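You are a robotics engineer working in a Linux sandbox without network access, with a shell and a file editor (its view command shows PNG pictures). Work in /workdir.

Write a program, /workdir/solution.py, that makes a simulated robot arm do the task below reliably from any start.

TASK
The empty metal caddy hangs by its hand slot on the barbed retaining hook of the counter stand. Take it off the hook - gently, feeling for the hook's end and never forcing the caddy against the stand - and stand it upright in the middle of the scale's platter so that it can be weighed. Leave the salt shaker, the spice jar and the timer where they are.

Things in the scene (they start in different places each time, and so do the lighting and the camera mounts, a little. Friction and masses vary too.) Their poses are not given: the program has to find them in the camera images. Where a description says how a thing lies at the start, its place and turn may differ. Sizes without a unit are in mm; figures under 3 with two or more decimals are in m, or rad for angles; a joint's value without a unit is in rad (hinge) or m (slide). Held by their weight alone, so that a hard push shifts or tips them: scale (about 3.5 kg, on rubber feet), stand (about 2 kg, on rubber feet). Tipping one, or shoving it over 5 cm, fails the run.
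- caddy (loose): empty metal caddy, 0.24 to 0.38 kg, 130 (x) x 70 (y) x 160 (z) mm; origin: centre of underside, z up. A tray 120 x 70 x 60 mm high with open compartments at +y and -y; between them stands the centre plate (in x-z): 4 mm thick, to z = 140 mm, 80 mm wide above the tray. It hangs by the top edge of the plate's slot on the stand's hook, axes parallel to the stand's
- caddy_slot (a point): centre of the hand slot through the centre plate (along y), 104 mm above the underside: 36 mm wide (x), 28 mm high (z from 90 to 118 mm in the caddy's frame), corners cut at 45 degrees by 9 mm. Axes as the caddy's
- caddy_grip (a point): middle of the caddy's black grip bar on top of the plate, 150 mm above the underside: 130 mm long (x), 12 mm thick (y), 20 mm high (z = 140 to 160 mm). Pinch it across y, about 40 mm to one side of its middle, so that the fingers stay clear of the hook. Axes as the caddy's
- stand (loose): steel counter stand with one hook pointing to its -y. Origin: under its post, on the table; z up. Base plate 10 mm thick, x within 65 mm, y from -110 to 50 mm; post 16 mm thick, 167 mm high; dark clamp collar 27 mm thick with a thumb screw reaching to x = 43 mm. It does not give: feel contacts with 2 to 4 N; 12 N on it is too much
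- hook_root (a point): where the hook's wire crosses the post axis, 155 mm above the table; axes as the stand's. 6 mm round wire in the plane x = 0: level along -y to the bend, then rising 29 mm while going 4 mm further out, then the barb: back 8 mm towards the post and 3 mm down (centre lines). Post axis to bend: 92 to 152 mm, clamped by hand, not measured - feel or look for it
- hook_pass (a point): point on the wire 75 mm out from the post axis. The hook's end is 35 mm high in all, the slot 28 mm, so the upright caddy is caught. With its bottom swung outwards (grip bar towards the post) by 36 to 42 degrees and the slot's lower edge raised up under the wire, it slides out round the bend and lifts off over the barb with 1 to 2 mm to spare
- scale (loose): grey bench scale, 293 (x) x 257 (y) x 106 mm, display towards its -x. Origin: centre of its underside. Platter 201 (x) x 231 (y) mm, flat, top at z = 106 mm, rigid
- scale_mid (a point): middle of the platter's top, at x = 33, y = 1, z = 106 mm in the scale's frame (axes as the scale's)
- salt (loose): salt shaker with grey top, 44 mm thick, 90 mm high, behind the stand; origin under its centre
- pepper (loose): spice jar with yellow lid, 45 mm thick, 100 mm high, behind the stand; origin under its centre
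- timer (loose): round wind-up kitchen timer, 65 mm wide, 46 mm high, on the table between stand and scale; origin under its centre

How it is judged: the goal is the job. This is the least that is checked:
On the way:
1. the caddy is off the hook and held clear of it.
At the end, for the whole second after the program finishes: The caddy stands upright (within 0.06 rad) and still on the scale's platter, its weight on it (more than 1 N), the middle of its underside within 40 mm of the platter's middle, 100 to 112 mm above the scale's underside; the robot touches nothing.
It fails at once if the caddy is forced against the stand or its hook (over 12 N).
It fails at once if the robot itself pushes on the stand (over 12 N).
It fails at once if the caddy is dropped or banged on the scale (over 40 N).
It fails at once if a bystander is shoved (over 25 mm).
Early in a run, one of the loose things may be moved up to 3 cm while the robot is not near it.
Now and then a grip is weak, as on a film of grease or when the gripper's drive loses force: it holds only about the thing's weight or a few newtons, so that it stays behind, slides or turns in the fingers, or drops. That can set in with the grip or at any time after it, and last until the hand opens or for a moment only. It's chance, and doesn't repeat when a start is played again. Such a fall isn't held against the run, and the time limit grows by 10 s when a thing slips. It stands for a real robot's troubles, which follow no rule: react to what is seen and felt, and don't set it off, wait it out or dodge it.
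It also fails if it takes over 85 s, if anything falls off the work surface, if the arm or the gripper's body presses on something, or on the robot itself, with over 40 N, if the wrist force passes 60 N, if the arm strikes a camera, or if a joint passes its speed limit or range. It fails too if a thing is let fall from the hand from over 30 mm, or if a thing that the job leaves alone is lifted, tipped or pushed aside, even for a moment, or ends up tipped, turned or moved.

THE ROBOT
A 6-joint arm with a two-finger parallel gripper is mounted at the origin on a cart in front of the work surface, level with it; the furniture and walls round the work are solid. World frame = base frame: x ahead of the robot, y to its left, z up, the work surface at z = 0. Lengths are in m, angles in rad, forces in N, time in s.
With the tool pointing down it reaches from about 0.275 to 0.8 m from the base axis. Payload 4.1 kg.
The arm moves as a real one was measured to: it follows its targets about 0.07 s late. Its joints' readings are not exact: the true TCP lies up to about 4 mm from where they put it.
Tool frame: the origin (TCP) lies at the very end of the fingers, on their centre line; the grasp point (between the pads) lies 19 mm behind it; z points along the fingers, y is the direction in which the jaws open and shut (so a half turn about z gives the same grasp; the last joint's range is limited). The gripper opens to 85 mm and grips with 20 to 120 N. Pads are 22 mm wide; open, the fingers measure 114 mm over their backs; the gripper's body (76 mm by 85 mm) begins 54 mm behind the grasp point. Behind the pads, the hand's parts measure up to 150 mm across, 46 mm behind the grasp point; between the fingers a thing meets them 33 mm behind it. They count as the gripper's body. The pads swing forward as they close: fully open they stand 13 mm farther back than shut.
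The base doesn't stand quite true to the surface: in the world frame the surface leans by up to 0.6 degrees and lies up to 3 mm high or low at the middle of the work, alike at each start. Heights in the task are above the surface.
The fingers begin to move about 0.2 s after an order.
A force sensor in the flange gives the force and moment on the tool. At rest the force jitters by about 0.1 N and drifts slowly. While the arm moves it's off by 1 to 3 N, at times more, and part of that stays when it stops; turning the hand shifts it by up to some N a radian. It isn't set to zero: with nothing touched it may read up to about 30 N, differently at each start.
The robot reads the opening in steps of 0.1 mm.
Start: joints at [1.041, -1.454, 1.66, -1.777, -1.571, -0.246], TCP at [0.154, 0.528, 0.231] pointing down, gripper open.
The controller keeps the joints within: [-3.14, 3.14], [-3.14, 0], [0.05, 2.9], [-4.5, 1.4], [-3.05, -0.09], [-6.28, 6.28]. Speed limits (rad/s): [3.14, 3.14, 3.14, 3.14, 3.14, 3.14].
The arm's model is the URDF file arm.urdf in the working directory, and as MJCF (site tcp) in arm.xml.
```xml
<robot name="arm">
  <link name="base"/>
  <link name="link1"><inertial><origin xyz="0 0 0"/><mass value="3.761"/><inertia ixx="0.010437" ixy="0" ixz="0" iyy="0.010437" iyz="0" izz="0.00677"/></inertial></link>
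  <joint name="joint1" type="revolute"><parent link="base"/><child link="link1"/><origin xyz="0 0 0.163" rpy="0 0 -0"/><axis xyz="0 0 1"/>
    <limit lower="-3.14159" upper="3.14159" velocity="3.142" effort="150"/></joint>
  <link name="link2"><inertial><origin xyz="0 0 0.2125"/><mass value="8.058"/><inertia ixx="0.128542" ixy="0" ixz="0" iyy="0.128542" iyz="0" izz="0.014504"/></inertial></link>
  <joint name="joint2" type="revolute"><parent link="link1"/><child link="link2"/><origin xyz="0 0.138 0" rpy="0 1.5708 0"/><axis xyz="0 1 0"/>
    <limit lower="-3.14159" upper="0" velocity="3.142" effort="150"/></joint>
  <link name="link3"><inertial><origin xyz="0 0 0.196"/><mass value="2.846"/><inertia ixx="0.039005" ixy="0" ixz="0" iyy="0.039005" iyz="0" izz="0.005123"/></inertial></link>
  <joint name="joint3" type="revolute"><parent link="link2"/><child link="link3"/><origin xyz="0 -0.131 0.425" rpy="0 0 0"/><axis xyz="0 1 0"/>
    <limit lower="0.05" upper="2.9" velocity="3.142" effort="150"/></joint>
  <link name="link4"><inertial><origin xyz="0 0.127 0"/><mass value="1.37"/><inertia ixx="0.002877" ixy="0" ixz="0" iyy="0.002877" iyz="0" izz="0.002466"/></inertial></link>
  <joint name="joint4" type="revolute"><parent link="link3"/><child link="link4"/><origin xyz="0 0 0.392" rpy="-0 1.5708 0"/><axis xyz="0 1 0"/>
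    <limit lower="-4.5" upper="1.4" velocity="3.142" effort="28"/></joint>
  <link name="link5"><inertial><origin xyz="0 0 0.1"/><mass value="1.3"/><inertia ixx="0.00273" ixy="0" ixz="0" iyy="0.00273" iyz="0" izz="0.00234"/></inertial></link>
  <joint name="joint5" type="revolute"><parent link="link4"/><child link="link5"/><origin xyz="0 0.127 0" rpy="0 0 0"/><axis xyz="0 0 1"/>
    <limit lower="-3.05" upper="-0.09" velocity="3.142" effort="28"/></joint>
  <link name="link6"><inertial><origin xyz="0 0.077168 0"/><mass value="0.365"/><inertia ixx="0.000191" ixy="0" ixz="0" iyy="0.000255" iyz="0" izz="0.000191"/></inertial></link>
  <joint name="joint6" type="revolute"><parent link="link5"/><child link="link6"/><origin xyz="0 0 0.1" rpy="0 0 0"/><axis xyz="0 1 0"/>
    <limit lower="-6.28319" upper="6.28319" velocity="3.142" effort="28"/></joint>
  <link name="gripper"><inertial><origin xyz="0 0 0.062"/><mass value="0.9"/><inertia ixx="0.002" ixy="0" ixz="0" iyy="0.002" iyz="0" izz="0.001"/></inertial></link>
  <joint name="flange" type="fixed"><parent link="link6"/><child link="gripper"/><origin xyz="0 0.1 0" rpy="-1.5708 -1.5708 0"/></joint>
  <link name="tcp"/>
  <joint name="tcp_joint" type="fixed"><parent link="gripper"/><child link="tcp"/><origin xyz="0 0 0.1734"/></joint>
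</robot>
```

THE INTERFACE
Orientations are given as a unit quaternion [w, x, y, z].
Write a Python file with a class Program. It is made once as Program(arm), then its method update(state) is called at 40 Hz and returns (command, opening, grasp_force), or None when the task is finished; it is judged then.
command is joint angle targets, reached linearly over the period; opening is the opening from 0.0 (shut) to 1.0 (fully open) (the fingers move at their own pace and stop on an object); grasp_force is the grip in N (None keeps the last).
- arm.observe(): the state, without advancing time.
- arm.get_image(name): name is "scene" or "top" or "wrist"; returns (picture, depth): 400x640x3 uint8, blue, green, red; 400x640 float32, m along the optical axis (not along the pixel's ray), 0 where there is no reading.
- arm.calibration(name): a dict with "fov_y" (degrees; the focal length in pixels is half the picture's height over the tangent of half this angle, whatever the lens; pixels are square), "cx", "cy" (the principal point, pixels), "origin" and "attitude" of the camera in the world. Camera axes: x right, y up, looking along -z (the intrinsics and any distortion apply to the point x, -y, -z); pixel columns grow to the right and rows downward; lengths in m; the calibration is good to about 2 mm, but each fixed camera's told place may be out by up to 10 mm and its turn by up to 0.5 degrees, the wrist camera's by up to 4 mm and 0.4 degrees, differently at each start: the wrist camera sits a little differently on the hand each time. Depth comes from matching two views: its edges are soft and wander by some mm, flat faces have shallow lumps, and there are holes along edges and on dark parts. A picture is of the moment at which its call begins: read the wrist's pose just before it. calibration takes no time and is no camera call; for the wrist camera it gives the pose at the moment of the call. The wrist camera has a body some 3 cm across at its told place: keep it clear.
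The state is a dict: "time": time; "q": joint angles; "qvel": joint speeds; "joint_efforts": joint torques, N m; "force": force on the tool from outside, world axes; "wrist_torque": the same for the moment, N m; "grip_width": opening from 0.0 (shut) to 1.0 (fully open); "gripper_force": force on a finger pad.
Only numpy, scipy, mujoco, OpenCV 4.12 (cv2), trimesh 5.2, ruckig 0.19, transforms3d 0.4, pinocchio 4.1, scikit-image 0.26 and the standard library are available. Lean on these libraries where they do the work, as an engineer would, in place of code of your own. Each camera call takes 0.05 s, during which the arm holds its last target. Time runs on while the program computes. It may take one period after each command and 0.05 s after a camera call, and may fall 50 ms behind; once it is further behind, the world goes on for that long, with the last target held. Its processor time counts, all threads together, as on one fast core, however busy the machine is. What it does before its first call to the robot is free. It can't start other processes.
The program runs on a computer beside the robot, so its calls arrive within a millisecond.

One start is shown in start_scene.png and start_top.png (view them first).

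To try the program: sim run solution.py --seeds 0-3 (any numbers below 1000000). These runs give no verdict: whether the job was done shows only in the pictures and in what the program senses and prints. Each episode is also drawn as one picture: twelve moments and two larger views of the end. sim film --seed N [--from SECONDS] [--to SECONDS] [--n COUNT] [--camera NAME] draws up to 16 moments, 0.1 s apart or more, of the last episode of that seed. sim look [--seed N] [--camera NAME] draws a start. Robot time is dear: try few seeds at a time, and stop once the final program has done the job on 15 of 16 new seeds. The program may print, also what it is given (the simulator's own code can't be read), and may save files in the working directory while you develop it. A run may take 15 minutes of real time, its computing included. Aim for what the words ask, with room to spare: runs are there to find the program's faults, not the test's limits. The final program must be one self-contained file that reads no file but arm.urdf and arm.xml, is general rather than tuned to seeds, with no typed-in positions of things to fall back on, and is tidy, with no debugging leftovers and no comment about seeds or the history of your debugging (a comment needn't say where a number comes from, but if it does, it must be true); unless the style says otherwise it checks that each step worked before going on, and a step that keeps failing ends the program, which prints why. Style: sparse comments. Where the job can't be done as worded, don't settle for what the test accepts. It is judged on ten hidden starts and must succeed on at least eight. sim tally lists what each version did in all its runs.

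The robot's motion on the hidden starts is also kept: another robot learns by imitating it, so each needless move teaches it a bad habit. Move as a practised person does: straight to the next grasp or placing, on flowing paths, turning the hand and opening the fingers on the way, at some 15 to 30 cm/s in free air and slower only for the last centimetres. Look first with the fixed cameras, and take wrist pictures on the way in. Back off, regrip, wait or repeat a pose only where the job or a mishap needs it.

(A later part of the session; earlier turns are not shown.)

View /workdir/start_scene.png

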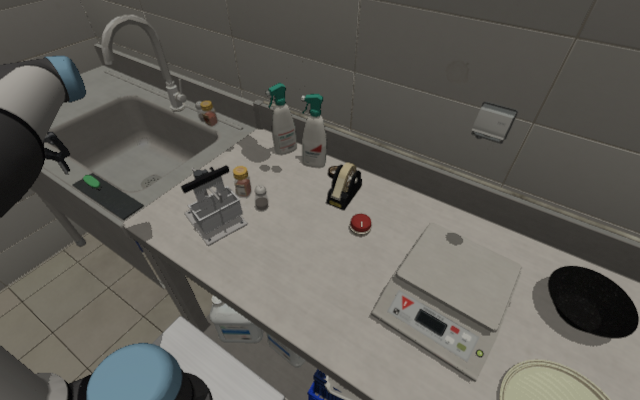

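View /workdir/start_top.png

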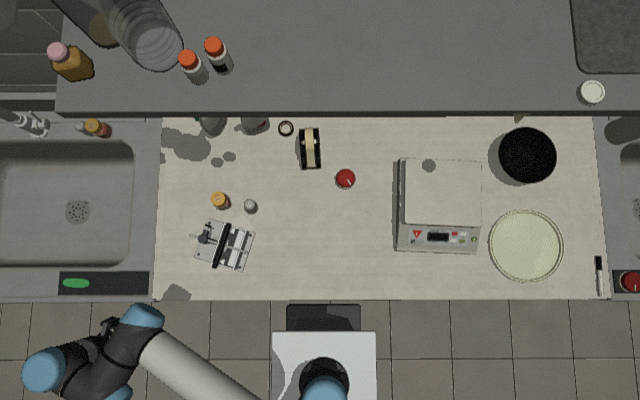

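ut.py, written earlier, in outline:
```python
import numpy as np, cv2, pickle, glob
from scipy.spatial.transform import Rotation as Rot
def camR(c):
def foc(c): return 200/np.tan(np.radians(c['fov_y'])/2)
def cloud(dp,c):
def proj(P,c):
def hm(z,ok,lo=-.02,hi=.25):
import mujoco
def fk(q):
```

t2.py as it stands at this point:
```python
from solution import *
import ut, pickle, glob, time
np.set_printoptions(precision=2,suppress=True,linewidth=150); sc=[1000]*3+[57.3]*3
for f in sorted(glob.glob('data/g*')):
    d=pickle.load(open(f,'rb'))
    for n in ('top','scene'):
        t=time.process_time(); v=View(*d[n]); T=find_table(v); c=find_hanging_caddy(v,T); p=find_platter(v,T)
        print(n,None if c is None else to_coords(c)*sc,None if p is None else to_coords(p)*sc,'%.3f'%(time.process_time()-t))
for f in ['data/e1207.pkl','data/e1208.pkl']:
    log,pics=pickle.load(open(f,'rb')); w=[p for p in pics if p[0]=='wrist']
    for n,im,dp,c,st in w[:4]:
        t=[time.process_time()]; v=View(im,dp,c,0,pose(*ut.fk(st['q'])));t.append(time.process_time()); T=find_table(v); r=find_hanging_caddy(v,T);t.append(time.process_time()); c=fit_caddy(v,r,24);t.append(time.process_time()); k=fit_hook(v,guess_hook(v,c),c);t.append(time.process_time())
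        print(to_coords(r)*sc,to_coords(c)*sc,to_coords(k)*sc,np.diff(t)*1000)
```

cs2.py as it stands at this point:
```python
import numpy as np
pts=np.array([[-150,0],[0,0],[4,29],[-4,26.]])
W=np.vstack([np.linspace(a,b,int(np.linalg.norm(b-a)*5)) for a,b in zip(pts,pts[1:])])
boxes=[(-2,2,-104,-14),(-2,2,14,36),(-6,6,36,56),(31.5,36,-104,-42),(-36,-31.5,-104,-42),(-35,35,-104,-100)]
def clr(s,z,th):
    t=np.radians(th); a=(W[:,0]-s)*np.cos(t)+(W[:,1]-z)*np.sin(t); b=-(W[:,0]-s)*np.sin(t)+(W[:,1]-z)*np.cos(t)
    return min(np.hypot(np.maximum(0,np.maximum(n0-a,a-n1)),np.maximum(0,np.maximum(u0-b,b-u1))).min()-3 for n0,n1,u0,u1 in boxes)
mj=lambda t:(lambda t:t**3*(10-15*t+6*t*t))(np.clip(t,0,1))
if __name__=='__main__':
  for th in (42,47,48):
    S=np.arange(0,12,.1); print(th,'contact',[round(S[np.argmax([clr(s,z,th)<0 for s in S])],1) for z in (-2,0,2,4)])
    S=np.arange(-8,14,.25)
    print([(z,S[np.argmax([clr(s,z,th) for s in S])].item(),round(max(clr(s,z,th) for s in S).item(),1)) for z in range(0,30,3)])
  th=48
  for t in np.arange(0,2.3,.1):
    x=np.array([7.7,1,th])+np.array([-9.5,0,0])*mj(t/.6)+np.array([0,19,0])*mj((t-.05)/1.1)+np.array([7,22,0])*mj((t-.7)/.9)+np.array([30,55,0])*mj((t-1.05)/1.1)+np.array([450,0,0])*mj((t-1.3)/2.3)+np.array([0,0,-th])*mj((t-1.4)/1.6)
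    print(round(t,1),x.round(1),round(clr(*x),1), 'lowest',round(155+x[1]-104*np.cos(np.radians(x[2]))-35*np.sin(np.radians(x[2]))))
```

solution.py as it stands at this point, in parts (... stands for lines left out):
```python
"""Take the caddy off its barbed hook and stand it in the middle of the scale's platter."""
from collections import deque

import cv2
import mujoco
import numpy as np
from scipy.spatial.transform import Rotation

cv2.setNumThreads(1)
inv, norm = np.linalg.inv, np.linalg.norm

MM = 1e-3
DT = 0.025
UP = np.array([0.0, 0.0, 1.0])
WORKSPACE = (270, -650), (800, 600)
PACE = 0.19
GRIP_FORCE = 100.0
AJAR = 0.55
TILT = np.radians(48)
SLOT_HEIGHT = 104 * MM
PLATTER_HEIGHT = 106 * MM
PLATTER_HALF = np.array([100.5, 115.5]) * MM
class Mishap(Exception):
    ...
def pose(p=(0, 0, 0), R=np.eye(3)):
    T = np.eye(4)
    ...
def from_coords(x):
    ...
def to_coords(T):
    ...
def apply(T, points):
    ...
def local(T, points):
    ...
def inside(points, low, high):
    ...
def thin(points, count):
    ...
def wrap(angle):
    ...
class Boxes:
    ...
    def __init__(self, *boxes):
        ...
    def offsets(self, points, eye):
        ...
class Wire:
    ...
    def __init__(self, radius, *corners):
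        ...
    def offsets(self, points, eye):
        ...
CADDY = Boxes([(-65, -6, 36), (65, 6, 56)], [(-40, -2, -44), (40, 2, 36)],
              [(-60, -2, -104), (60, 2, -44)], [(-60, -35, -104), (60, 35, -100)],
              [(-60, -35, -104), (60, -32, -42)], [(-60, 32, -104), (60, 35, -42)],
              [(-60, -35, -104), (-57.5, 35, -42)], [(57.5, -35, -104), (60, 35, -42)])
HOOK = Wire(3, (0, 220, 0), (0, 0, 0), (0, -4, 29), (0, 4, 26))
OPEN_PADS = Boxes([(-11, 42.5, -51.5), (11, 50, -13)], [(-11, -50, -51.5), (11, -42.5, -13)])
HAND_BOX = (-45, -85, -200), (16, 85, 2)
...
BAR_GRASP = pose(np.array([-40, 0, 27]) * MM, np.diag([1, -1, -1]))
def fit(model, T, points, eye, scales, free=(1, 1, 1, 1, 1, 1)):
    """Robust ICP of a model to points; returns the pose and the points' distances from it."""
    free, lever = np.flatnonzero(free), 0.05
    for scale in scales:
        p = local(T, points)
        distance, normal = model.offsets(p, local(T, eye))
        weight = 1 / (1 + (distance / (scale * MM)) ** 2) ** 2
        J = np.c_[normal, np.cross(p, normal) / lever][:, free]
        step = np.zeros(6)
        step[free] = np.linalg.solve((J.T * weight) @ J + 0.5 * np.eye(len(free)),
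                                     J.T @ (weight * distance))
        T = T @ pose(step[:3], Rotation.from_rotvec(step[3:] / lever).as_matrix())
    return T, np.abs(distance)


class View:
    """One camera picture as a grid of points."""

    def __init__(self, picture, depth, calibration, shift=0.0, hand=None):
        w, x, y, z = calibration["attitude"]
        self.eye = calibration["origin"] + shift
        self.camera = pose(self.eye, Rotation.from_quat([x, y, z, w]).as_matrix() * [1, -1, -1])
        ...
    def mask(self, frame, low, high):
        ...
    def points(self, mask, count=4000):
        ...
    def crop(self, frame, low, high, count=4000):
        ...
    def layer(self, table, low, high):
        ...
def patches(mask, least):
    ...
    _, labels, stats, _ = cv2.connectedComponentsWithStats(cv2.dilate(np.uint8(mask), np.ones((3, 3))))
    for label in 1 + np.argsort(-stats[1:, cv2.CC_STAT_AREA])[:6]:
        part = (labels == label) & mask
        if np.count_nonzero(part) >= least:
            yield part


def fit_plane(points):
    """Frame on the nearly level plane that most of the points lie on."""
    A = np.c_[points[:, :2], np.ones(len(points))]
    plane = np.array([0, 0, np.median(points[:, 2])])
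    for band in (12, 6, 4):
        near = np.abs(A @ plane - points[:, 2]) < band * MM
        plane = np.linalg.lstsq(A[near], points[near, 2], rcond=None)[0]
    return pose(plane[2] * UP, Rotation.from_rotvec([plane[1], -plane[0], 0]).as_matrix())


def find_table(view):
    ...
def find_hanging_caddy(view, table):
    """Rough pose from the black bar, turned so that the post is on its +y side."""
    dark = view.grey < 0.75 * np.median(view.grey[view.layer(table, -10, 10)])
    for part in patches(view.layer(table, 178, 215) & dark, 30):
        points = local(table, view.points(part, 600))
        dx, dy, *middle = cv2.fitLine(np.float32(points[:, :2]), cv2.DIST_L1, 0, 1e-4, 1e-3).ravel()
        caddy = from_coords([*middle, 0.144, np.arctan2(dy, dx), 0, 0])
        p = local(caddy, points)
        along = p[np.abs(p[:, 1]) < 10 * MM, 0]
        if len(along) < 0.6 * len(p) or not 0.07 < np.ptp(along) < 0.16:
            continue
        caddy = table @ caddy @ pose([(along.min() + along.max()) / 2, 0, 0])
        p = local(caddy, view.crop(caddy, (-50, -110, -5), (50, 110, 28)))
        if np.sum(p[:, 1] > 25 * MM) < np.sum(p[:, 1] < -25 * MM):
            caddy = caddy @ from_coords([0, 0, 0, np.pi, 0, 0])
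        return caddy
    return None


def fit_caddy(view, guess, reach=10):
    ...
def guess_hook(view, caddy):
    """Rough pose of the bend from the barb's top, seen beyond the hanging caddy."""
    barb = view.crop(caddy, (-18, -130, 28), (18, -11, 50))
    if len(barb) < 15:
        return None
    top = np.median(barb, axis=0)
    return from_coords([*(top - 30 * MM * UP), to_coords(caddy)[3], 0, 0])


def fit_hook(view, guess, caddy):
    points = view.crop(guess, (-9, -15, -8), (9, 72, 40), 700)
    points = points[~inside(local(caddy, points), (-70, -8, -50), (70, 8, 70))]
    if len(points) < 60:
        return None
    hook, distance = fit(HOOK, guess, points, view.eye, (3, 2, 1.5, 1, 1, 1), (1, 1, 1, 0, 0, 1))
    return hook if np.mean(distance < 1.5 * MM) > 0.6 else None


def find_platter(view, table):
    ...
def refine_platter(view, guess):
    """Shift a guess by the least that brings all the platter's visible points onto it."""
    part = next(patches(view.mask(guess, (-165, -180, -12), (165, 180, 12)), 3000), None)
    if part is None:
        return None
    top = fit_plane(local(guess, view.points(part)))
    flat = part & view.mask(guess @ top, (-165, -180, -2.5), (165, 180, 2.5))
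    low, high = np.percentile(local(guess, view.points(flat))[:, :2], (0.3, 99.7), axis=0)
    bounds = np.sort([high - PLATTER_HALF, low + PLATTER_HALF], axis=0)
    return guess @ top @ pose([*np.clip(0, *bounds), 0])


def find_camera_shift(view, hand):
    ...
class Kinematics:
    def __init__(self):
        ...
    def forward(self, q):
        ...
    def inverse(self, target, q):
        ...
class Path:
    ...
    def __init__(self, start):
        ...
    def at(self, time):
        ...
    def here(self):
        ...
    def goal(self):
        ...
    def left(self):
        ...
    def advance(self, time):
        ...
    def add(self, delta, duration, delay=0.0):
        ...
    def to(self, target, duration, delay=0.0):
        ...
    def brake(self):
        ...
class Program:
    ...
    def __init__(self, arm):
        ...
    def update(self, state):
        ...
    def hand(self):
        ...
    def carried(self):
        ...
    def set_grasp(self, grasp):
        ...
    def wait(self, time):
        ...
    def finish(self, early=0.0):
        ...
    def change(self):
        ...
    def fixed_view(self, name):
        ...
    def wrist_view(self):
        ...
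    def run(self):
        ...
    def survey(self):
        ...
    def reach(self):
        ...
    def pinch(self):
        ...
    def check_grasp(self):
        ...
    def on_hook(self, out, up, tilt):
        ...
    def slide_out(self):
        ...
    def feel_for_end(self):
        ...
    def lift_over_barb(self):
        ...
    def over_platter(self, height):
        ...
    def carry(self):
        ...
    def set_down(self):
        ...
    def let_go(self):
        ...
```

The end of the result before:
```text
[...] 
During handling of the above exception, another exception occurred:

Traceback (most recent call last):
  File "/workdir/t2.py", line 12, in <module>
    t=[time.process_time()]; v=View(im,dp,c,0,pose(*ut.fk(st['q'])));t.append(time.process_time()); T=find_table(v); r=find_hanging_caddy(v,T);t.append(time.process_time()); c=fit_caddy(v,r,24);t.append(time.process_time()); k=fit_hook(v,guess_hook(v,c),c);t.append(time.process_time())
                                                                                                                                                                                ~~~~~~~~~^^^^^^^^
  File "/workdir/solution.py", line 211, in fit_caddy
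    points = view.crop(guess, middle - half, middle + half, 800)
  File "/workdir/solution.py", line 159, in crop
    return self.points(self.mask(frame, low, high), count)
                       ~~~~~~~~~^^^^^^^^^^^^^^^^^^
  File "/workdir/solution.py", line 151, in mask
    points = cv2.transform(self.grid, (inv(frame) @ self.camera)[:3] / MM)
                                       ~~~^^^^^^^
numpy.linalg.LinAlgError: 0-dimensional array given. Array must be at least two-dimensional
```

```bash
cd /workdir; cat > t3.py <<'E'
from solution import *
import ut, pickle, glob, time
log,pics=pickle.load(open('data/e1207.pkl','rb')); w=[p for p in pics if p[0]=='wrist']
n,im,dp,c,st=w[1]; v=View(im,dp,c,0,pose(*ut.fk(st['q']))); T=find_table(v); print(to_coords(T), np.median(v.grey[v.layer(T,-10,10)]))
m=v.layer(T,178,215); print(m.sum(), [p.sum() for p in patches(m,30)])
o=im.copy(); o[m]=(0,0,255); cv2.imwrite('pics/a.png',cv2.resize(o,None,fx=2,fy=2))
E
python3 t3.py
```

View /workdir/pics/a.png

```text
[ 0.00000000e+00  0.00000000e+00  2.98062451e-03  5.99880210e-07
  3.72849754e-04 -3.21780920e-03] 150.0
1781 [np.int64(742), np.int64(602), np.int64(357), np.int64(74)]
```

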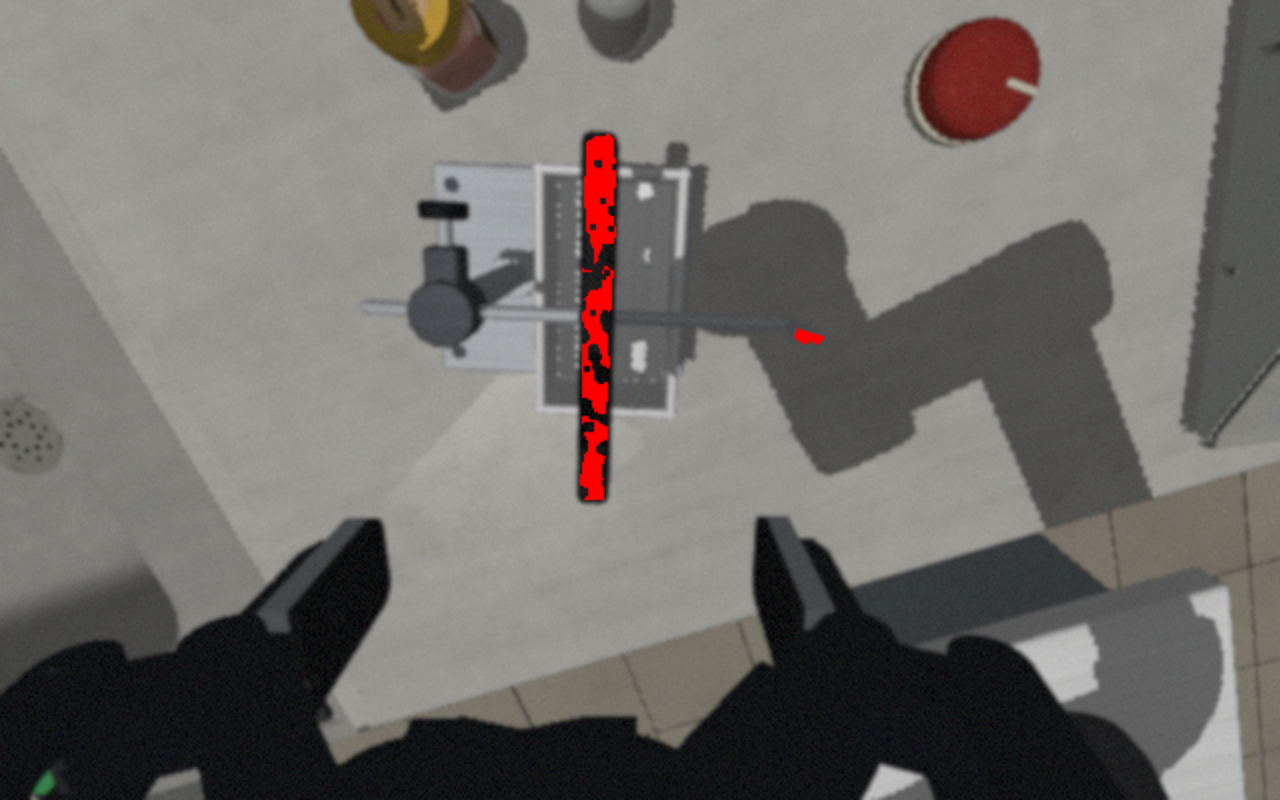

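```bash
cd /workdir; python3 - <<'E'
s=open('solution.py').read()
s=s.replace('''from scipy.spatial.transform''','''from scipy.cluster.hierarchy import fclusterdata
from scipy.spatial.transform''')
s=s.replace('''    for part in patches(view.layer(table, 178, 215) & dark, 30):
        points = local(table, view.points(part, 600))
''','''    for points in clusters(local(table, view.points(view.layer(table, 178, 215) & dark, 300)), 0.022, 25):
''')
s=s.replace('''def fit_plane(''','''def clusters(points, gap, least):
    """Groups of points more than a gap apart, largest first."""
    if len(points) >= least:
        labels = fclusterdata(points, gap, criterion="distance")
        counts = np.bincount(labels)
        for label in np.argsort(-counts)[:np.sum(counts >= least)]:
            yield points[labels == label]


def fit_plane(''')
a=s.index('    """One camera picture'); b=s.index('    def mask(')
s=s[:a]+'''    """One camera picture as a grid of points; a wrist picture is halved and rid of the hand."""

    def __init__(self, picture, depth, calibration, shift=0.0, hand=None):
        w, x, y, z = calibration["attitude"]
        self.eye = calibration["origin"] + shift
        self.camera = pose(self.eye, Rotation.from_quat([x, y, z, w]).as_matrix() * [1, -1, -1])
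        self.hand = hand
        focal = depth.shape[0] / 2 / np.tan(np.radians(calibration["fov_y"]) / 2)
        u = np.float32((np.arange(depth.shape[1]) - calibration["cx"]) / focal)
        v = np.float32((np.arange(depth.shape[0]) - calibration["cy"]) / focal)
        self.grey = cv2.cvtColor(picture, cv2.COLOR_BGR2GRAY)
        self.valid = depth > 0
        if hand is not None:
            step = cv2.morphologyEx(depth, cv2.MORPH_GRADIENT, np.ones((3, 3)))[::2, ::2]
            depth, u, v, self.grey = depth[::2, ::2].copy(), u[::2], v[::2], self.grey[::2, ::2]
            self.valid = step < 0.06 * depth
        self.grid = cv2.merge([depth * u, depth * v[:, None], depth])
        if hand is not None:
            self.valid &= ~self.mask(hand, *HAND_BOX)

'''+s[b:]
s=s.replace("if len(barb) < 15","if len(barb) < 6").replace("if len(points) < 60:","if len(points) < 30:").replace("(165, 180, 12)), 3000)","(165, 180, 12)), 800)")
open('solution.py','w').write(s)
E
python3 t2.py; cat solution.py devtail.py > dev.py; sim run dev.py --seeds 0-1
```

```text
top [437.82 262.6  137.13  36.27   0.02   0.08] [ 542.18 -223.18  106.      3.84    0.      0.  ] 0.058
scene [452.47 252.   141.83  37.67  -0.17  -0.08] [ 553.45 -236.89  106.      5.7     0.      0.  ] 0.045
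top [515.57 250.05 149.35   1.75  -0.73   0.1 ] [ 564.53 -355.49  106.    169.52    0.      0.  ] 0.057
scene [517.2  261.02 137.74  -1.09  -0.56  -0.25] [ 566.3  -347.55  106.    168.36    0.      0.  ] 0.031
top [585.42 183.64 151.41   2.98  -0.22  -0.18] [ 575.99 -344.7   106.    174.45    0.      0.  ] 0.039
scene [569.53 191.67 141.62   3.01   0.08  -0.14] [ 567.89 -337.97  106.    176.48    0.      0.  ] 0.047
top [531.14 203.94 147.1  -18.74  -0.35  -0.07] [ 441.11 -279.86  106.    169.3     0.      0.  ] 0.044
scene [522.51 197.01 151.58 -19.28  -0.08   0.3 ] [ 434.17 -287.59  106.    169.51    0.      0.  ] 0.052
top [390.51 204.58 133.99  -6.48  -0.34   0.13] [ 452.87 -339.29  106.      0.76    0.      0.  ] 0.046
scene [394.47 202.53 141.95  -5.51  -0.55   0.06] [ 458.4  -337.67  106.      1.88    0.      0.  ] 0.045
top [463.55 122.56 132.74 -18.49  -0.38  -0.03] [ 570.59 -231.03  106.      5.52    0.      0.  ] 0.040
scene [461.92 121.33 146.98 -21.47  -0.46   0.05] [ 577.72 -231.8   106.      4.9     0.      0.  ] 0.047
[525.11 206.41 148.23 -20.84   0.08  -0.11] [522.99 203.81 146.83 -21.27   0.11   0.55] [493.33 131.3  158.36 -20.62   0.     0.  ] [ 9.53 13.62 17.56  7.17]
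[524.29 203.33 148.76 -21.31   0.09  -0.18] [522.82 204.57 147.4  -21.13  -0.34   0.61] [493.78 132.23 158.28 -22.15   0.     0.  ] [ 6.91 15.52 14.68  6.74]
[523.49 202.54 148.79 -21.18   0.09  -0.19] [522.96 204.63 147.35 -21.11  -0.11   0.58] [493.66 131.68 158.53 -21.69   0.     0.  ] [ 8.86 22.38 15.97  8.03]
[541.75 196.04 148.85 -20.54   0.09  -0.18] [522.99 204.35 147.43 -21.41  -0.22   0.61] [493.79 131.57 158.65 -21.33   0.     0.  ] [ 8.59 17.74 17.23 10.23]
[440.98 256.03 149.2   37.86  -0.25   0.13] [442.52 252.32 147.24  38.25  -0.06   0.13] [474.   214.03 158.69  39.81   0.     0.  ] [ 8.83 11.31 10.32  4.91]
[443.   252.15 149.39  38.27  -0.26   0.12] [442.66 252.57 147.53  38.36  -0.78  -0.04] [473.03 214.05 158.43  39.42   0.     0.  ] [ 6.44 13.52 12.77  5.18]
[444.45 251.82 149.29  39.49  -0.25   0.1 ] [442.92 252.72 147.17  37.91  -0.73   0.04] [473.14 213.5  158.5   38.22   0.     0.  ] [ 3.64 12.06 12.16  7.47]
[458.97 263.29 149.06  37.79  -0.23   0.13] [443.1  252.4  146.99  38.16  -0.84  -0.01] [473.55 213.02 158.42  38.36   0.     0.  ] [ 4.3  13.77 13.28  7.8 ]
seed 0: ran (12.97 s)
  peaks (forces smoothed over 0.04 s; joint_speed as a share of its limit): {'wrist_N': 8.82, 'joint_speed': 0.49}
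  printed:
    0.00 reach
        0.00 grasp [ 0.  0.  0. -0.  0.  0.]
        0.00 platter [ 442.19 -279.57  106.    168.9     0.      0.  ]
        0.00 caddy [531.28 203.96 144.   -18.77   0.     0.  ]
        2.77 caddy [526.6  205.61 146.02 -21.22  -0.31   0.53]
        2.85 hook [497.35 132.98 157.23 -20.84   0.     0.  ]
    3.17 pinch
        3.48 platter [ 445.71 -297.7   106.    169.8     0.      0.  ]
        3.67 grasp [ 0.59  0.44 -0.02  0.13  0.06  0.13]
    3.75 slide_out
        3.75 hook [497.26 133.07 157.46 -21.56   0.     0.  ]
        5.53 grasp [ 0.23  0.66 -0.12  0.21  0.1   0.18]
    5.60 feel_for_end
        5.60 hook [496.52 133.26 157.3  -21.33   0.     0.  ]
    6.50 lift_over_barb
        6.50 hook [496.35 132.81 157.3  -21.33   0.     0.  ]
    7.80 carry
    9.45 set_down
        9.45 grasp [ 0.09  0.37 -0.15  0.18  0.02  0.11]
        9.45 platter [ 445.65 -298.04  111.03  169.8    -0.      0.23]
    10.53 let_go
        10.85 caddy [ 445.23 -297.96  215.    -21.37    0.05   -0.22]
    11.62 
        11.62 caddy [ 445.44 -297.12  215.53  -21.69   -0.33   -0.16]
    /workdir/data/r1453_7922.pkl shift [ 2.95 -2.31  1.2 ] cpu [ 32.52  34.79  42.26  59.21  64.36  74.03 114.67 288.77]
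seed 1: ran (12.75 s, 0.07 s of it while the program computed)
  peaks (forces smoothed over 0.04 s; joint_speed as a share of its limit): {'wrist_N': 6.05, 'joint_speed': 0.42}
  printed:
    0.00 reach
        0.00 grasp [ 0.  0.  0. -0.  0.  0.]
        0.00 platter [ 542.39 -222.38  106.      4.31    0.      0.  ]
        0.00 caddy [438.55 262.93 144.    35.91   0.     0.  ]
        2.42 caddy [445.36 252.83 146.46  38.06  -0.83  -0.07]
        2.50 hook [475.62 213.19 157.79  36.57   0.     0.  ]
    2.83 pinch
        3.12 platter [ 564.64 -234.61  106.      5.71    0.      0.  ]
        3.33 grasp [ 0.04  0.38 -0.43  0.02 -0.66 -0.03]
    3.40 slide_out
        3.40 hook [476.08 213.39 157.59  38.56   0.     0.  ]
        5.17 grasp [ 0.05  0.56 -0.45 -0.11 -0.22  0.27]
    5.25 feel_for_end
        5.25 hook [475.84 213.36 156.93  38.39   0.     0.  ]
    6.15 lift_over_barb
        6.15 hook [476.1  213.04 156.93  38.39   0.     0.  ]
    7.45 carry
    9.20 set_down
        9.20 grasp [-0.16  0.33 -0.47  0.08 -0.48  0.24]
        9.20 platter [ 569.74 -242.67  112.32    5.71   -0.35   -0.  ]
    10.30 let_go
        10.62 caddy [ 569.66 -242.01  215.99   38.58   -0.29    0.19]
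    11.40 
        11.40 caddy [ 568.76 -240.71  216.33   38.63   -0.88    0.21]
    /workdir/data/r1455_2031.pkl shift [2.09 1.54 0.69] cpu [ 31.56  37.02  46.26  52.41  69.68  70.22  87.9  337.78]
seed 0 drawn, picture: /workdir/pics/film_10_0.png
seed 1 drawn, picture: /workdir/pics/film_10_1.png
2 run
```

```bash
cd /workdir; cat > pl.py <<'E'
from ut import *
import solution as S, sys
from cs2 import clr
O=[]
for f in sys.argv[1:]:
    log,pics=pickle.load(open(f,'rb')); t=np.array([l['time'] for l in log])
    H=[S.pose(*fk(l['q'])) for l in log]; i0=[l['tag'] for l in log].index('pinch')
    F=np.array([l['force']-log[i0]['force'] for l in log]); M=np.array([l['wrist_torque']-log[i0]['wrist_torque'] for l in log])
    K=log[-1]['hook']; Rt=[h[:3,:3]@np.diag([1,-1,-1]) for h in H]
    X=np.array([S.to_coords(np.linalg.inv(K)@h@np.linalg.inv(l['grasp'])) for h,l in zip(H,log)])
    c=[min(12,clr(-x[1]*1000,x[2]*1000,-np.degrees(x[4]))) if abs(x[0])<.012 else 12 for x in X]
    v=np.r_[0,np.linalg.norm(np.diff([h[:3,3] for h in H],axis=0),axis=1)/np.diff(t)]
    mk=[(t[i],log[i]['tag']) for i in range(1,len(log)) if log[i]['tag']!=log[i-1]['tag']]
    O.append(plot(t,[('F',F@K[:3,:3]),('M tool',[m@R for m,R in zip(M,Rt)]),('clear, x',np.c_[c,np.clip(X[:,0]*1000,-3,12)]),('speed, grip',np.c_[v,[l['gripper_force']/300 for l in log],[l['grip_width']*.3 for l in log]])],H=210,marks=mk))
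cv2.imwrite('pics/a.png',np.vstack(O))
E
python3 pl.py data/r1453* data/r1455*
```

View /workdir/pics/a.png

View /workdir/pics/film_10_1.png

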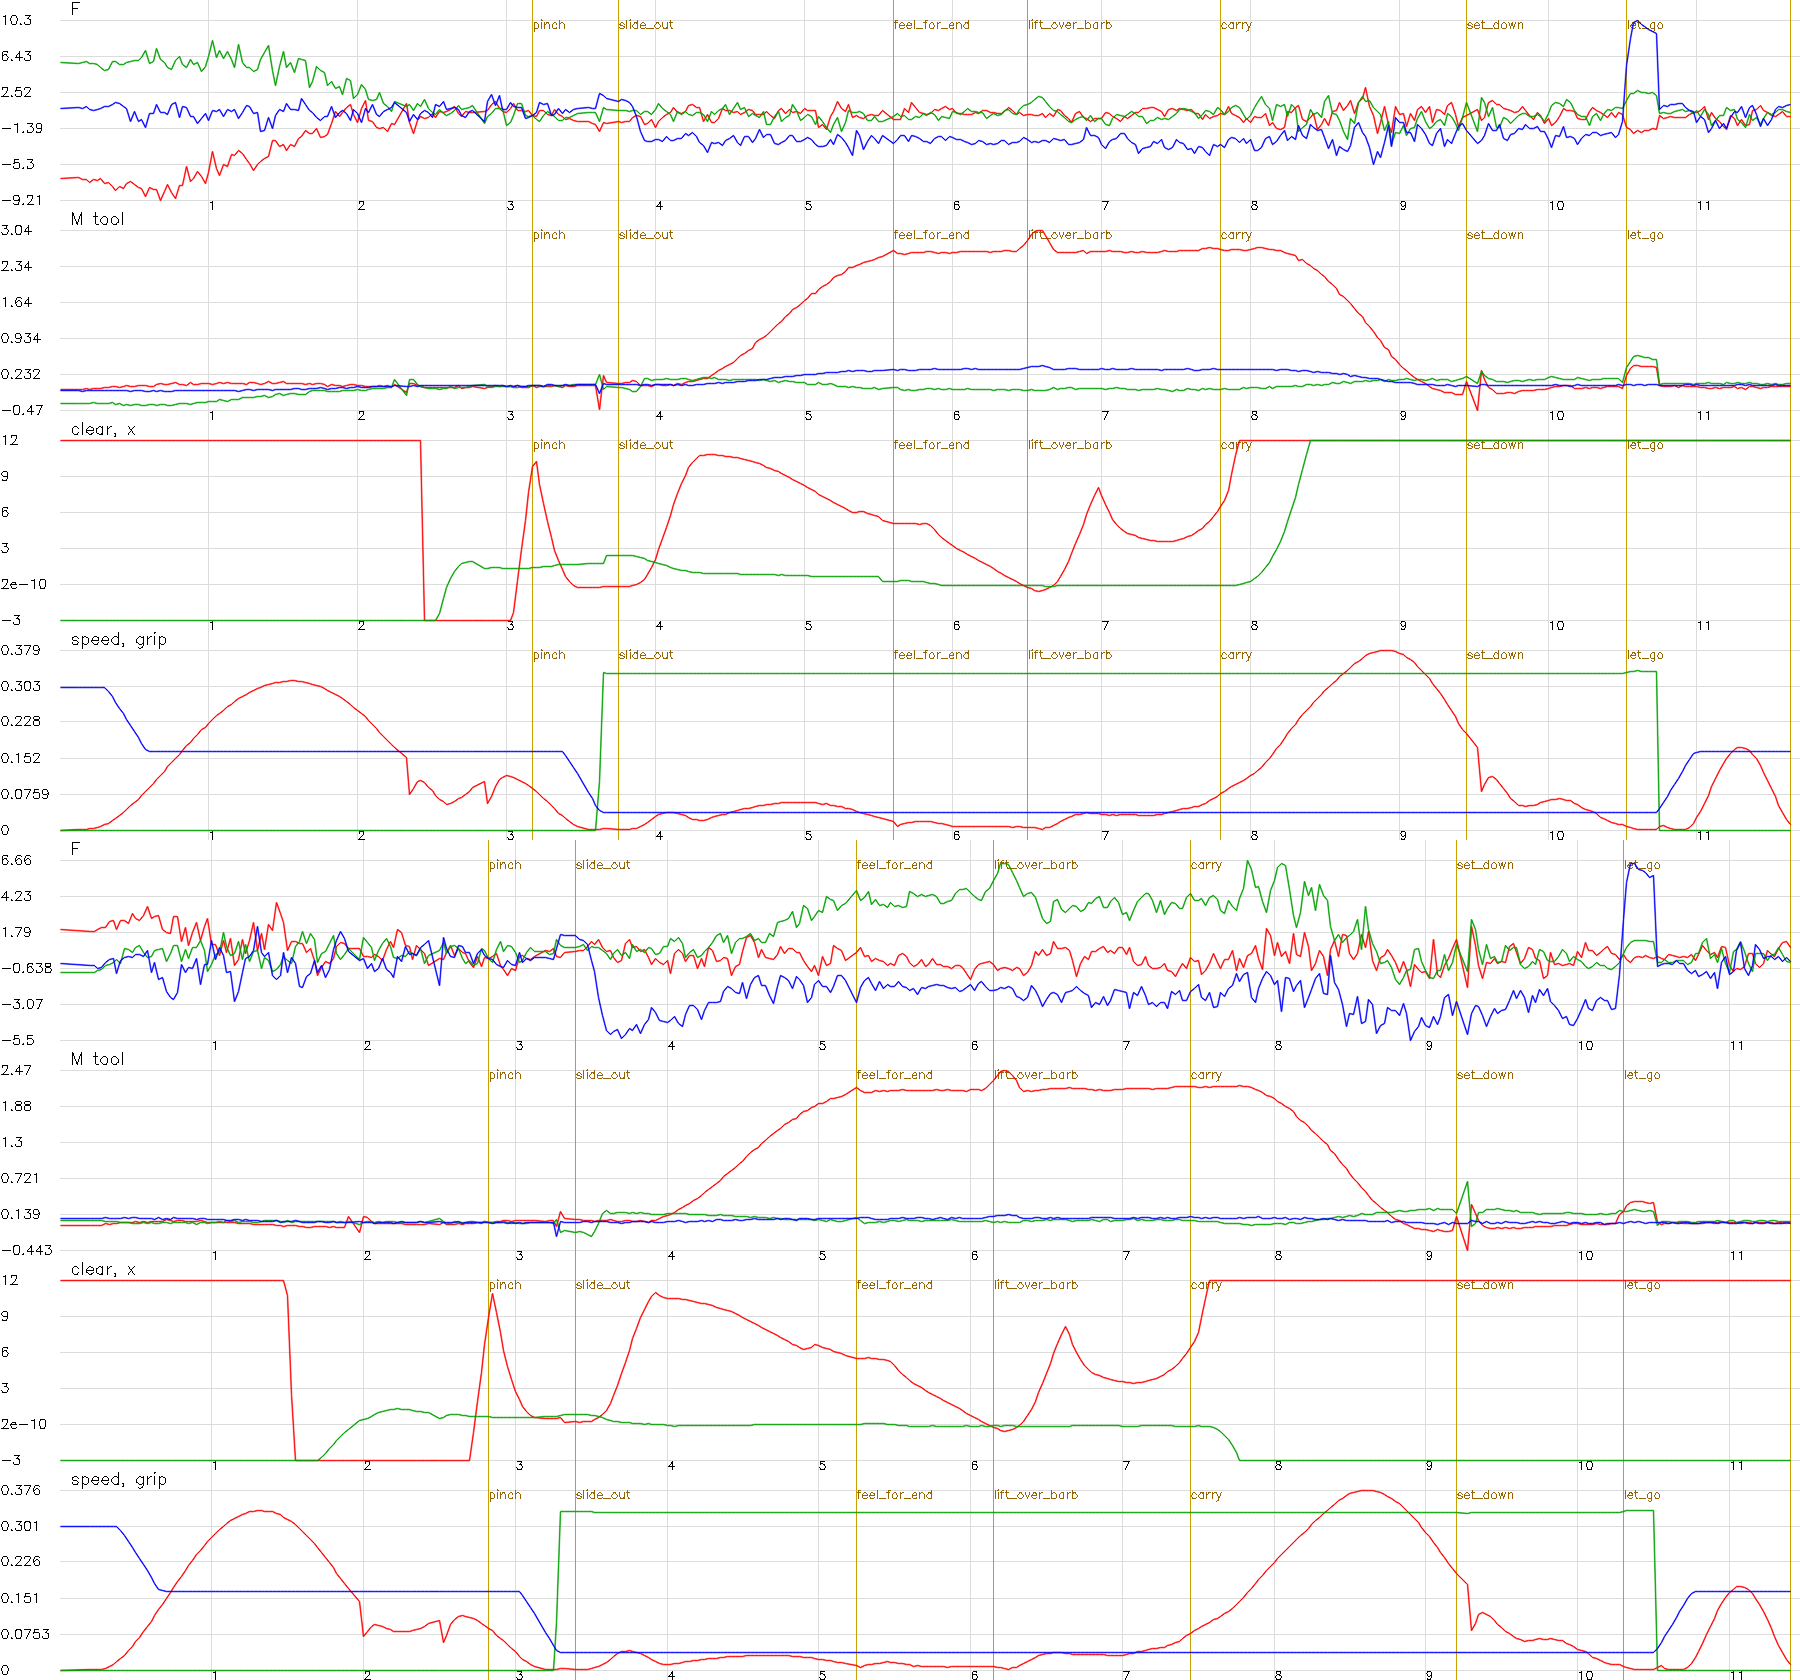

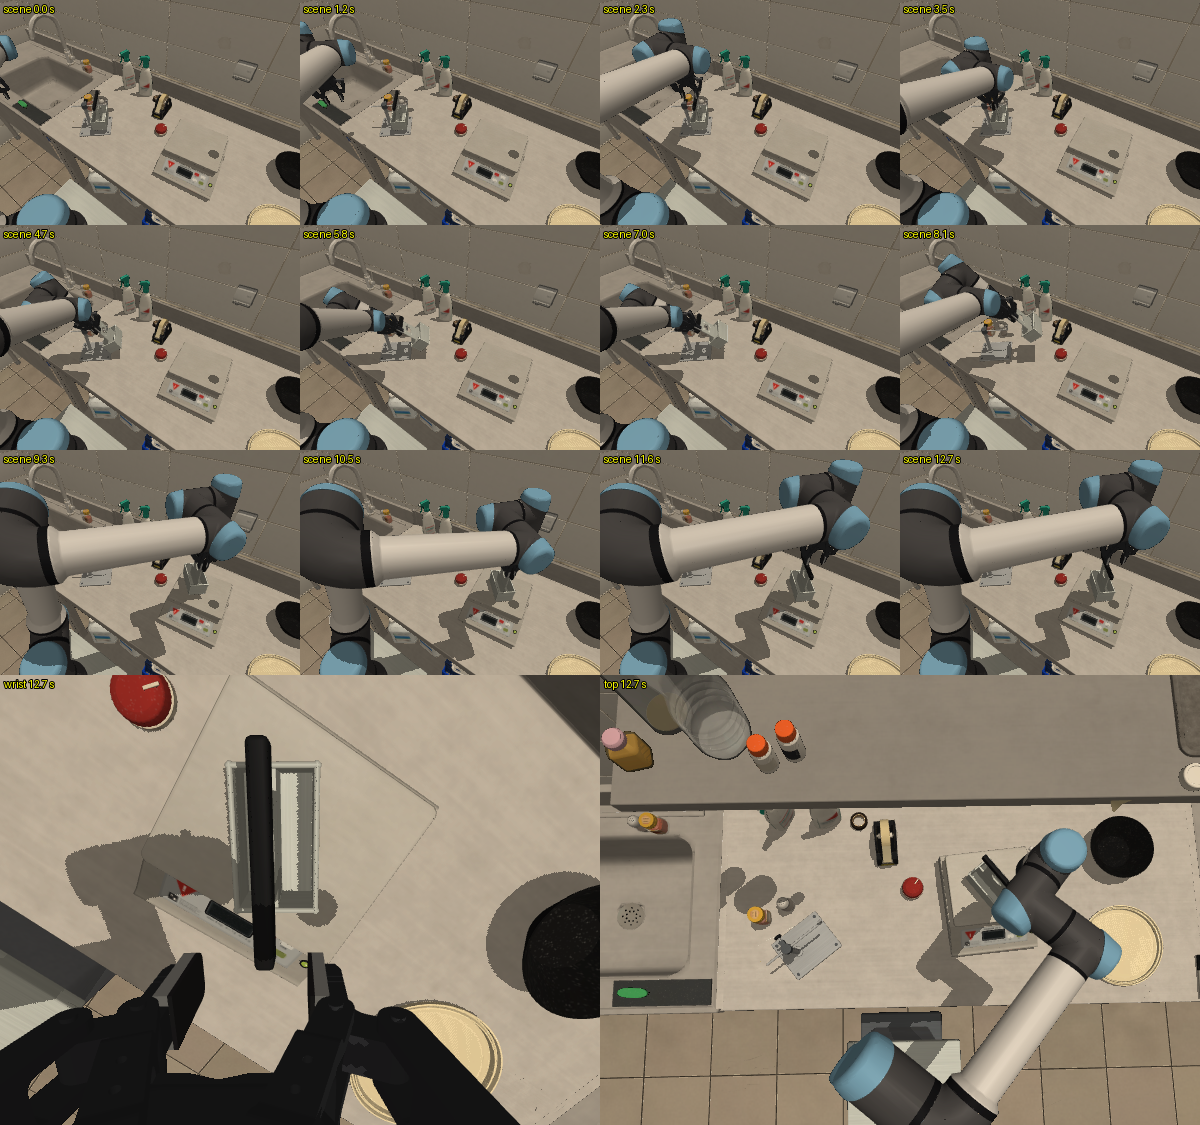

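```bash
cd /workdir; sim run dev.py --seeds 2-9 | grep -v -E "^ +[0-9.]+ (platter|caddy|reach|pinch|slide_out|feel_for_end|lift_over_barb|carry|set_down|let_go)"
```

```text
seed 2: ran (13.37 s)
  peaks (forces smoothed over 0.04 s; joint_speed as a share of its limit): {'wrist_N': 5.81, 'joint_speed': 0.38}
  printed:
        0.00 grasp [ 0.  0.  0. -0.  0.  0.]
        3.08 hook [575.62 123.03 158.54  -1.75   0.     0.  ]
        3.90 grasp [ 0.44 -0.04 -0.1  -0.12 -0.55  0.03]
        3.98 hook [576.03 122.69 158.6    0.6    0.     0.  ]
        5.75 grasp [ 0.14  0.28 -0.29  0.12 -0.16  0.12]
        5.83 hook [575.79 123.59 158.12   0.72   0.     0.  ]
        6.78 hook [575.8  122.77 158.12   0.72   0.     0.  ]
        9.82 grasp [ 0.01  0.07 -0.35  0.15 -0.34  0.21]
    12.03 
    /workdir/data/r1538_597.pkl shift [ 3.65 -1.45 -0.8 ] cpu [ 25.76  34.85  37.85  38.82  39.74  50.24  81.84 206.83]
seed 3: ran (13.4 s)
  peaks (forces smoothed over 0.04 s; joint_speed as a share of its limit): {'wrist_N': 5.41, 'joint_speed': 0.38}
  printed:
        0.00 grasp [ 0.  0.  0. -0.  0.  0.]
        2.67 hook [516.53 225.59 156.61  -2.57   0.     0.  ]
        3.50 grasp [ 0.84  0.05  0.08 -0.13 -0.03  0.  ]
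        3.58 hook [517.25 224.88 157.2   -2.56   0.     0.  ]
        5.35 grasp [ 0.34  0.52 -0.03 -0.04  0.07  0.03]
        5.42 hook [516.6  225.12 156.81  -2.42   0.     0.  ]
        6.33 hook [516.57 224.63 156.81  -2.42   0.     0.  ]
        9.93 grasp [ 0.61  0.08 -0.07 -0.    0.13  0.19]
    12.05 
    /workdir/data/r1540_7045.pkl shift [ 0.57 -1.    1.31] cpu [ 29.37  30.79  33.49  38.92  39.78  47.31 102.05 166.11]
seed 4: ran (8.47 s)
  peaks (forces smoothed over 0.04 s; joint_speed as a share of its limit): {'wrist_N': 3.45, 'joint_speed': 0.25}
  printed:
        0.00 grasp [ 0.  0.  0. -0.  0.  0.]
        2.92 hook [448.92  59.19 151.11 -19.97   0.     0.  ]
        3.75 grasp [ 0.26  0.36 -0.1   0.21 -0.21 -0.16]
        3.83 hook [449.    58.18 151.25 -20.29   0.     0.  ]
        5.60 grasp [ 0.03  0.55 -0.19  0.4   0.05  0.03]
        5.67 hook [447.53  58.83 152.82 -21.34   0.     0.  ]
    Giving up: the hook's end was not felt
    7.17 
    /workdir/data/r1536_17847.pkl shift [ 0.08 -0.94  3.47] cpu [ 11.62  17.28  38.01  40.13  42.21  42.47  44.   165.19]
seed 5: ran (13.5 s)
  peaks (forces smoothed over 0.04 s; joint_speed as a share of its limit): {'wrist_N': 7.37, 'joint_speed': 0.55}
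  printed:
        0.00 grasp [ 0.  0.  0. -0.  0.  0.]
        2.50 hook [389.92 175.7  150.91  -5.66   0.     0.  ]
        3.33 grasp [ 0.26 -0.29  0.33  0.13 -0.03 -0.09]
        3.40 hook [390.07 174.86 151.39  -5.51   0.     0.  ]
        5.17 grasp [ 0.07  0.17  0.17 -0.03  0.13  0.01]
        5.25 hook [389.03 174.81 152.65  -6.92   0.     0.  ]
        6.70 hook [388.51 170.52 152.65  -6.92   0.     0.  ]
        9.97 grasp [ 0.05 -0.21  0.08 -0.03 -0.06  0.09]
    12.15 
    /workdir/data/r1539_3126.pkl shift [-1.68 -1.69  3.52] cpu [ 33.81  33.91  34.42  36.11  39.39  40.32  57.1  158.21]
seed 6: ran (12.6 s)
  peaks (forces smoothed over 0.04 s; joint_speed as a share of its limit): {'wrist_N': 5.86, 'joint_speed': 0.51}
  printed:
        0.00 grasp [ 0.  0.  0. -0.  0.  0.]
        2.75 hook [414.8   54.81 158.14  -0.01   0.     0.  ]
        3.58 grasp [ 0.35  0.33 -0.1   0.01 -0.23  0.13]
        3.65 hook [415.91  54.8  158.08   0.81   0.     0.  ]
        5.42 grasp [-0.08  0.7  -0.27  0.24 -0.15  0.07]
        5.50 hook [415.24  54.83 157.64   0.98   0.     0.  ]
        6.38 hook [415.25  54.54 157.64   0.98   0.     0.  ]
        9.07 grasp [ 0.27  0.4  -0.31  0.11 -0.17  0.36]
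    11.25 
    /workdir/data/r1570_7429.pkl shift [ 0.75 -2.26  2.82] cpu [ 28.89  33.64  42.88  47.25  49.43  49.69  51.94 131.08]
seed 7: ran (13.42 s)
  peaks (forces smoothed over 0.04 s; joint_speed as a share of its limit): {'wrist_N': 5.31, 'joint_speed': 0.4}
  printed:
        0.00 grasp [ 0.  0.  0. -0.  0.  0.]
        2.80 hook [518.85 177.2  157.6  -11.58   0.     0.  ]
        3.62 grasp [ 0.29 -0.01 -0.03  0.25 -0.36 -0.07]
        3.70 hook [519.19 176.69 158.03 -11.19   0.     0.  ]
        5.47 grasp [ 0.29  0.38 -0.13  0.25 -0.07  0.18]
        5.55 hook [519.17 176.81 157.37 -11.32   0.     0.  ]
        6.42 hook [519.11 176.49 157.37 -11.32   0.     0.  ]
        9.90 grasp [ 0.13  0.02 -0.22  0.38 -0.18  0.26]
    12.07 
    /workdir/data/r1578_4175.pkl shift [0.88 0.28 0.44] cpu [ 33.13  34.96  41.15  42.78  47.34  56.55  62.09 116.73]
seed 8: ran (13.2 s)
  peaks (forces smoothed over 0.04 s; joint_speed as a share of its limit): {'wrist_N': 7.52, 'joint_speed': 0.42}
  printed:
        0.00 grasp [ 0.  0.  0. -0.  0.  0.]
        2.85 hook [556.19 135.61 158.51  14.87   0.     0.  ]
        3.67 grasp [ 0.03  0.   -0.25 -0.06 -0.56 -0.11]
        3.75 hook [556.5  135.68 158.6   14.77   0.     0.  ]
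        5.53 grasp [ 0.24  0.24 -0.21 -0.   -0.3   0.12]
        5.60 hook [556.59 135.94 157.81  14.97   0.     0.  ]
        6.47 hook [556.66 135.68 157.81  14.97   0.     0.  ]
        9.62 grasp [-0.09  0.03 -0.35 -0.08 -0.46  0.08]
    11.85 
    /workdir/data/r1581_434.pkl shift [1.57 0.44 0.62] cpu [ 33.4   35.62  37.29  43.56  46.63  50.13  74.64 130.52]
seed 9: ran (13.1 s)
  peaks (forces smoothed over 0.04 s; joint_speed as a share of its limit): {'wrist_N': 6.09, 'joint_speed': 0.38}
  printed:
        0.00 grasp [ 0.  0.  0. -0.  0.  0.]
        3.15 hook [600.19  78.58 158.03  23.93   0.     0.  ]
        3.98 grasp [ 0.34  0.06 -0.15 -0.02 -0.35  0.04]
        4.05 hook [599.57  78.81 158.51  24.24   0.     0.  ]
        5.83 grasp [ 0.05  0.46 -0.2   0.28 -0.13  0.19]
        5.90 hook [599.31  78.89 157.63  23.49   0.     0.  ]
        6.83 hook [599.53  78.39 157.63  23.49   0.     0.  ]
        9.57 grasp [ 0.14  0.27 -0.33  0.   -0.35  0.19]
    11.75 
    /workdir/data/r1594_7597.pkl shift [ 0.9  -2.46  1.21] cpu [ 28.04  36.16  39.63  40.1   47.62  48.01  58.34 214.52]
seed 2 drawn, picture: /workdir/pics/film_18_2.png
seed 3 drawn, picture: /workdir/pics/film_18_3.png
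seed 4 drawn, picture: /workdir/pics/film_18_4.png
seed 5 drawn, picture: /workdir/pics/film_18_5.png
seed 6 drawn, picture: /workdir/pics/film_18_6.png
seed 7 drawn, picture: /workdir/pics/film_18_7.png
seed 8 drawn, picture: /workdir/pics/film_18_8.png
seed 9 drawn, picture: /workdir/pics/film_18_9.png
8 run
```

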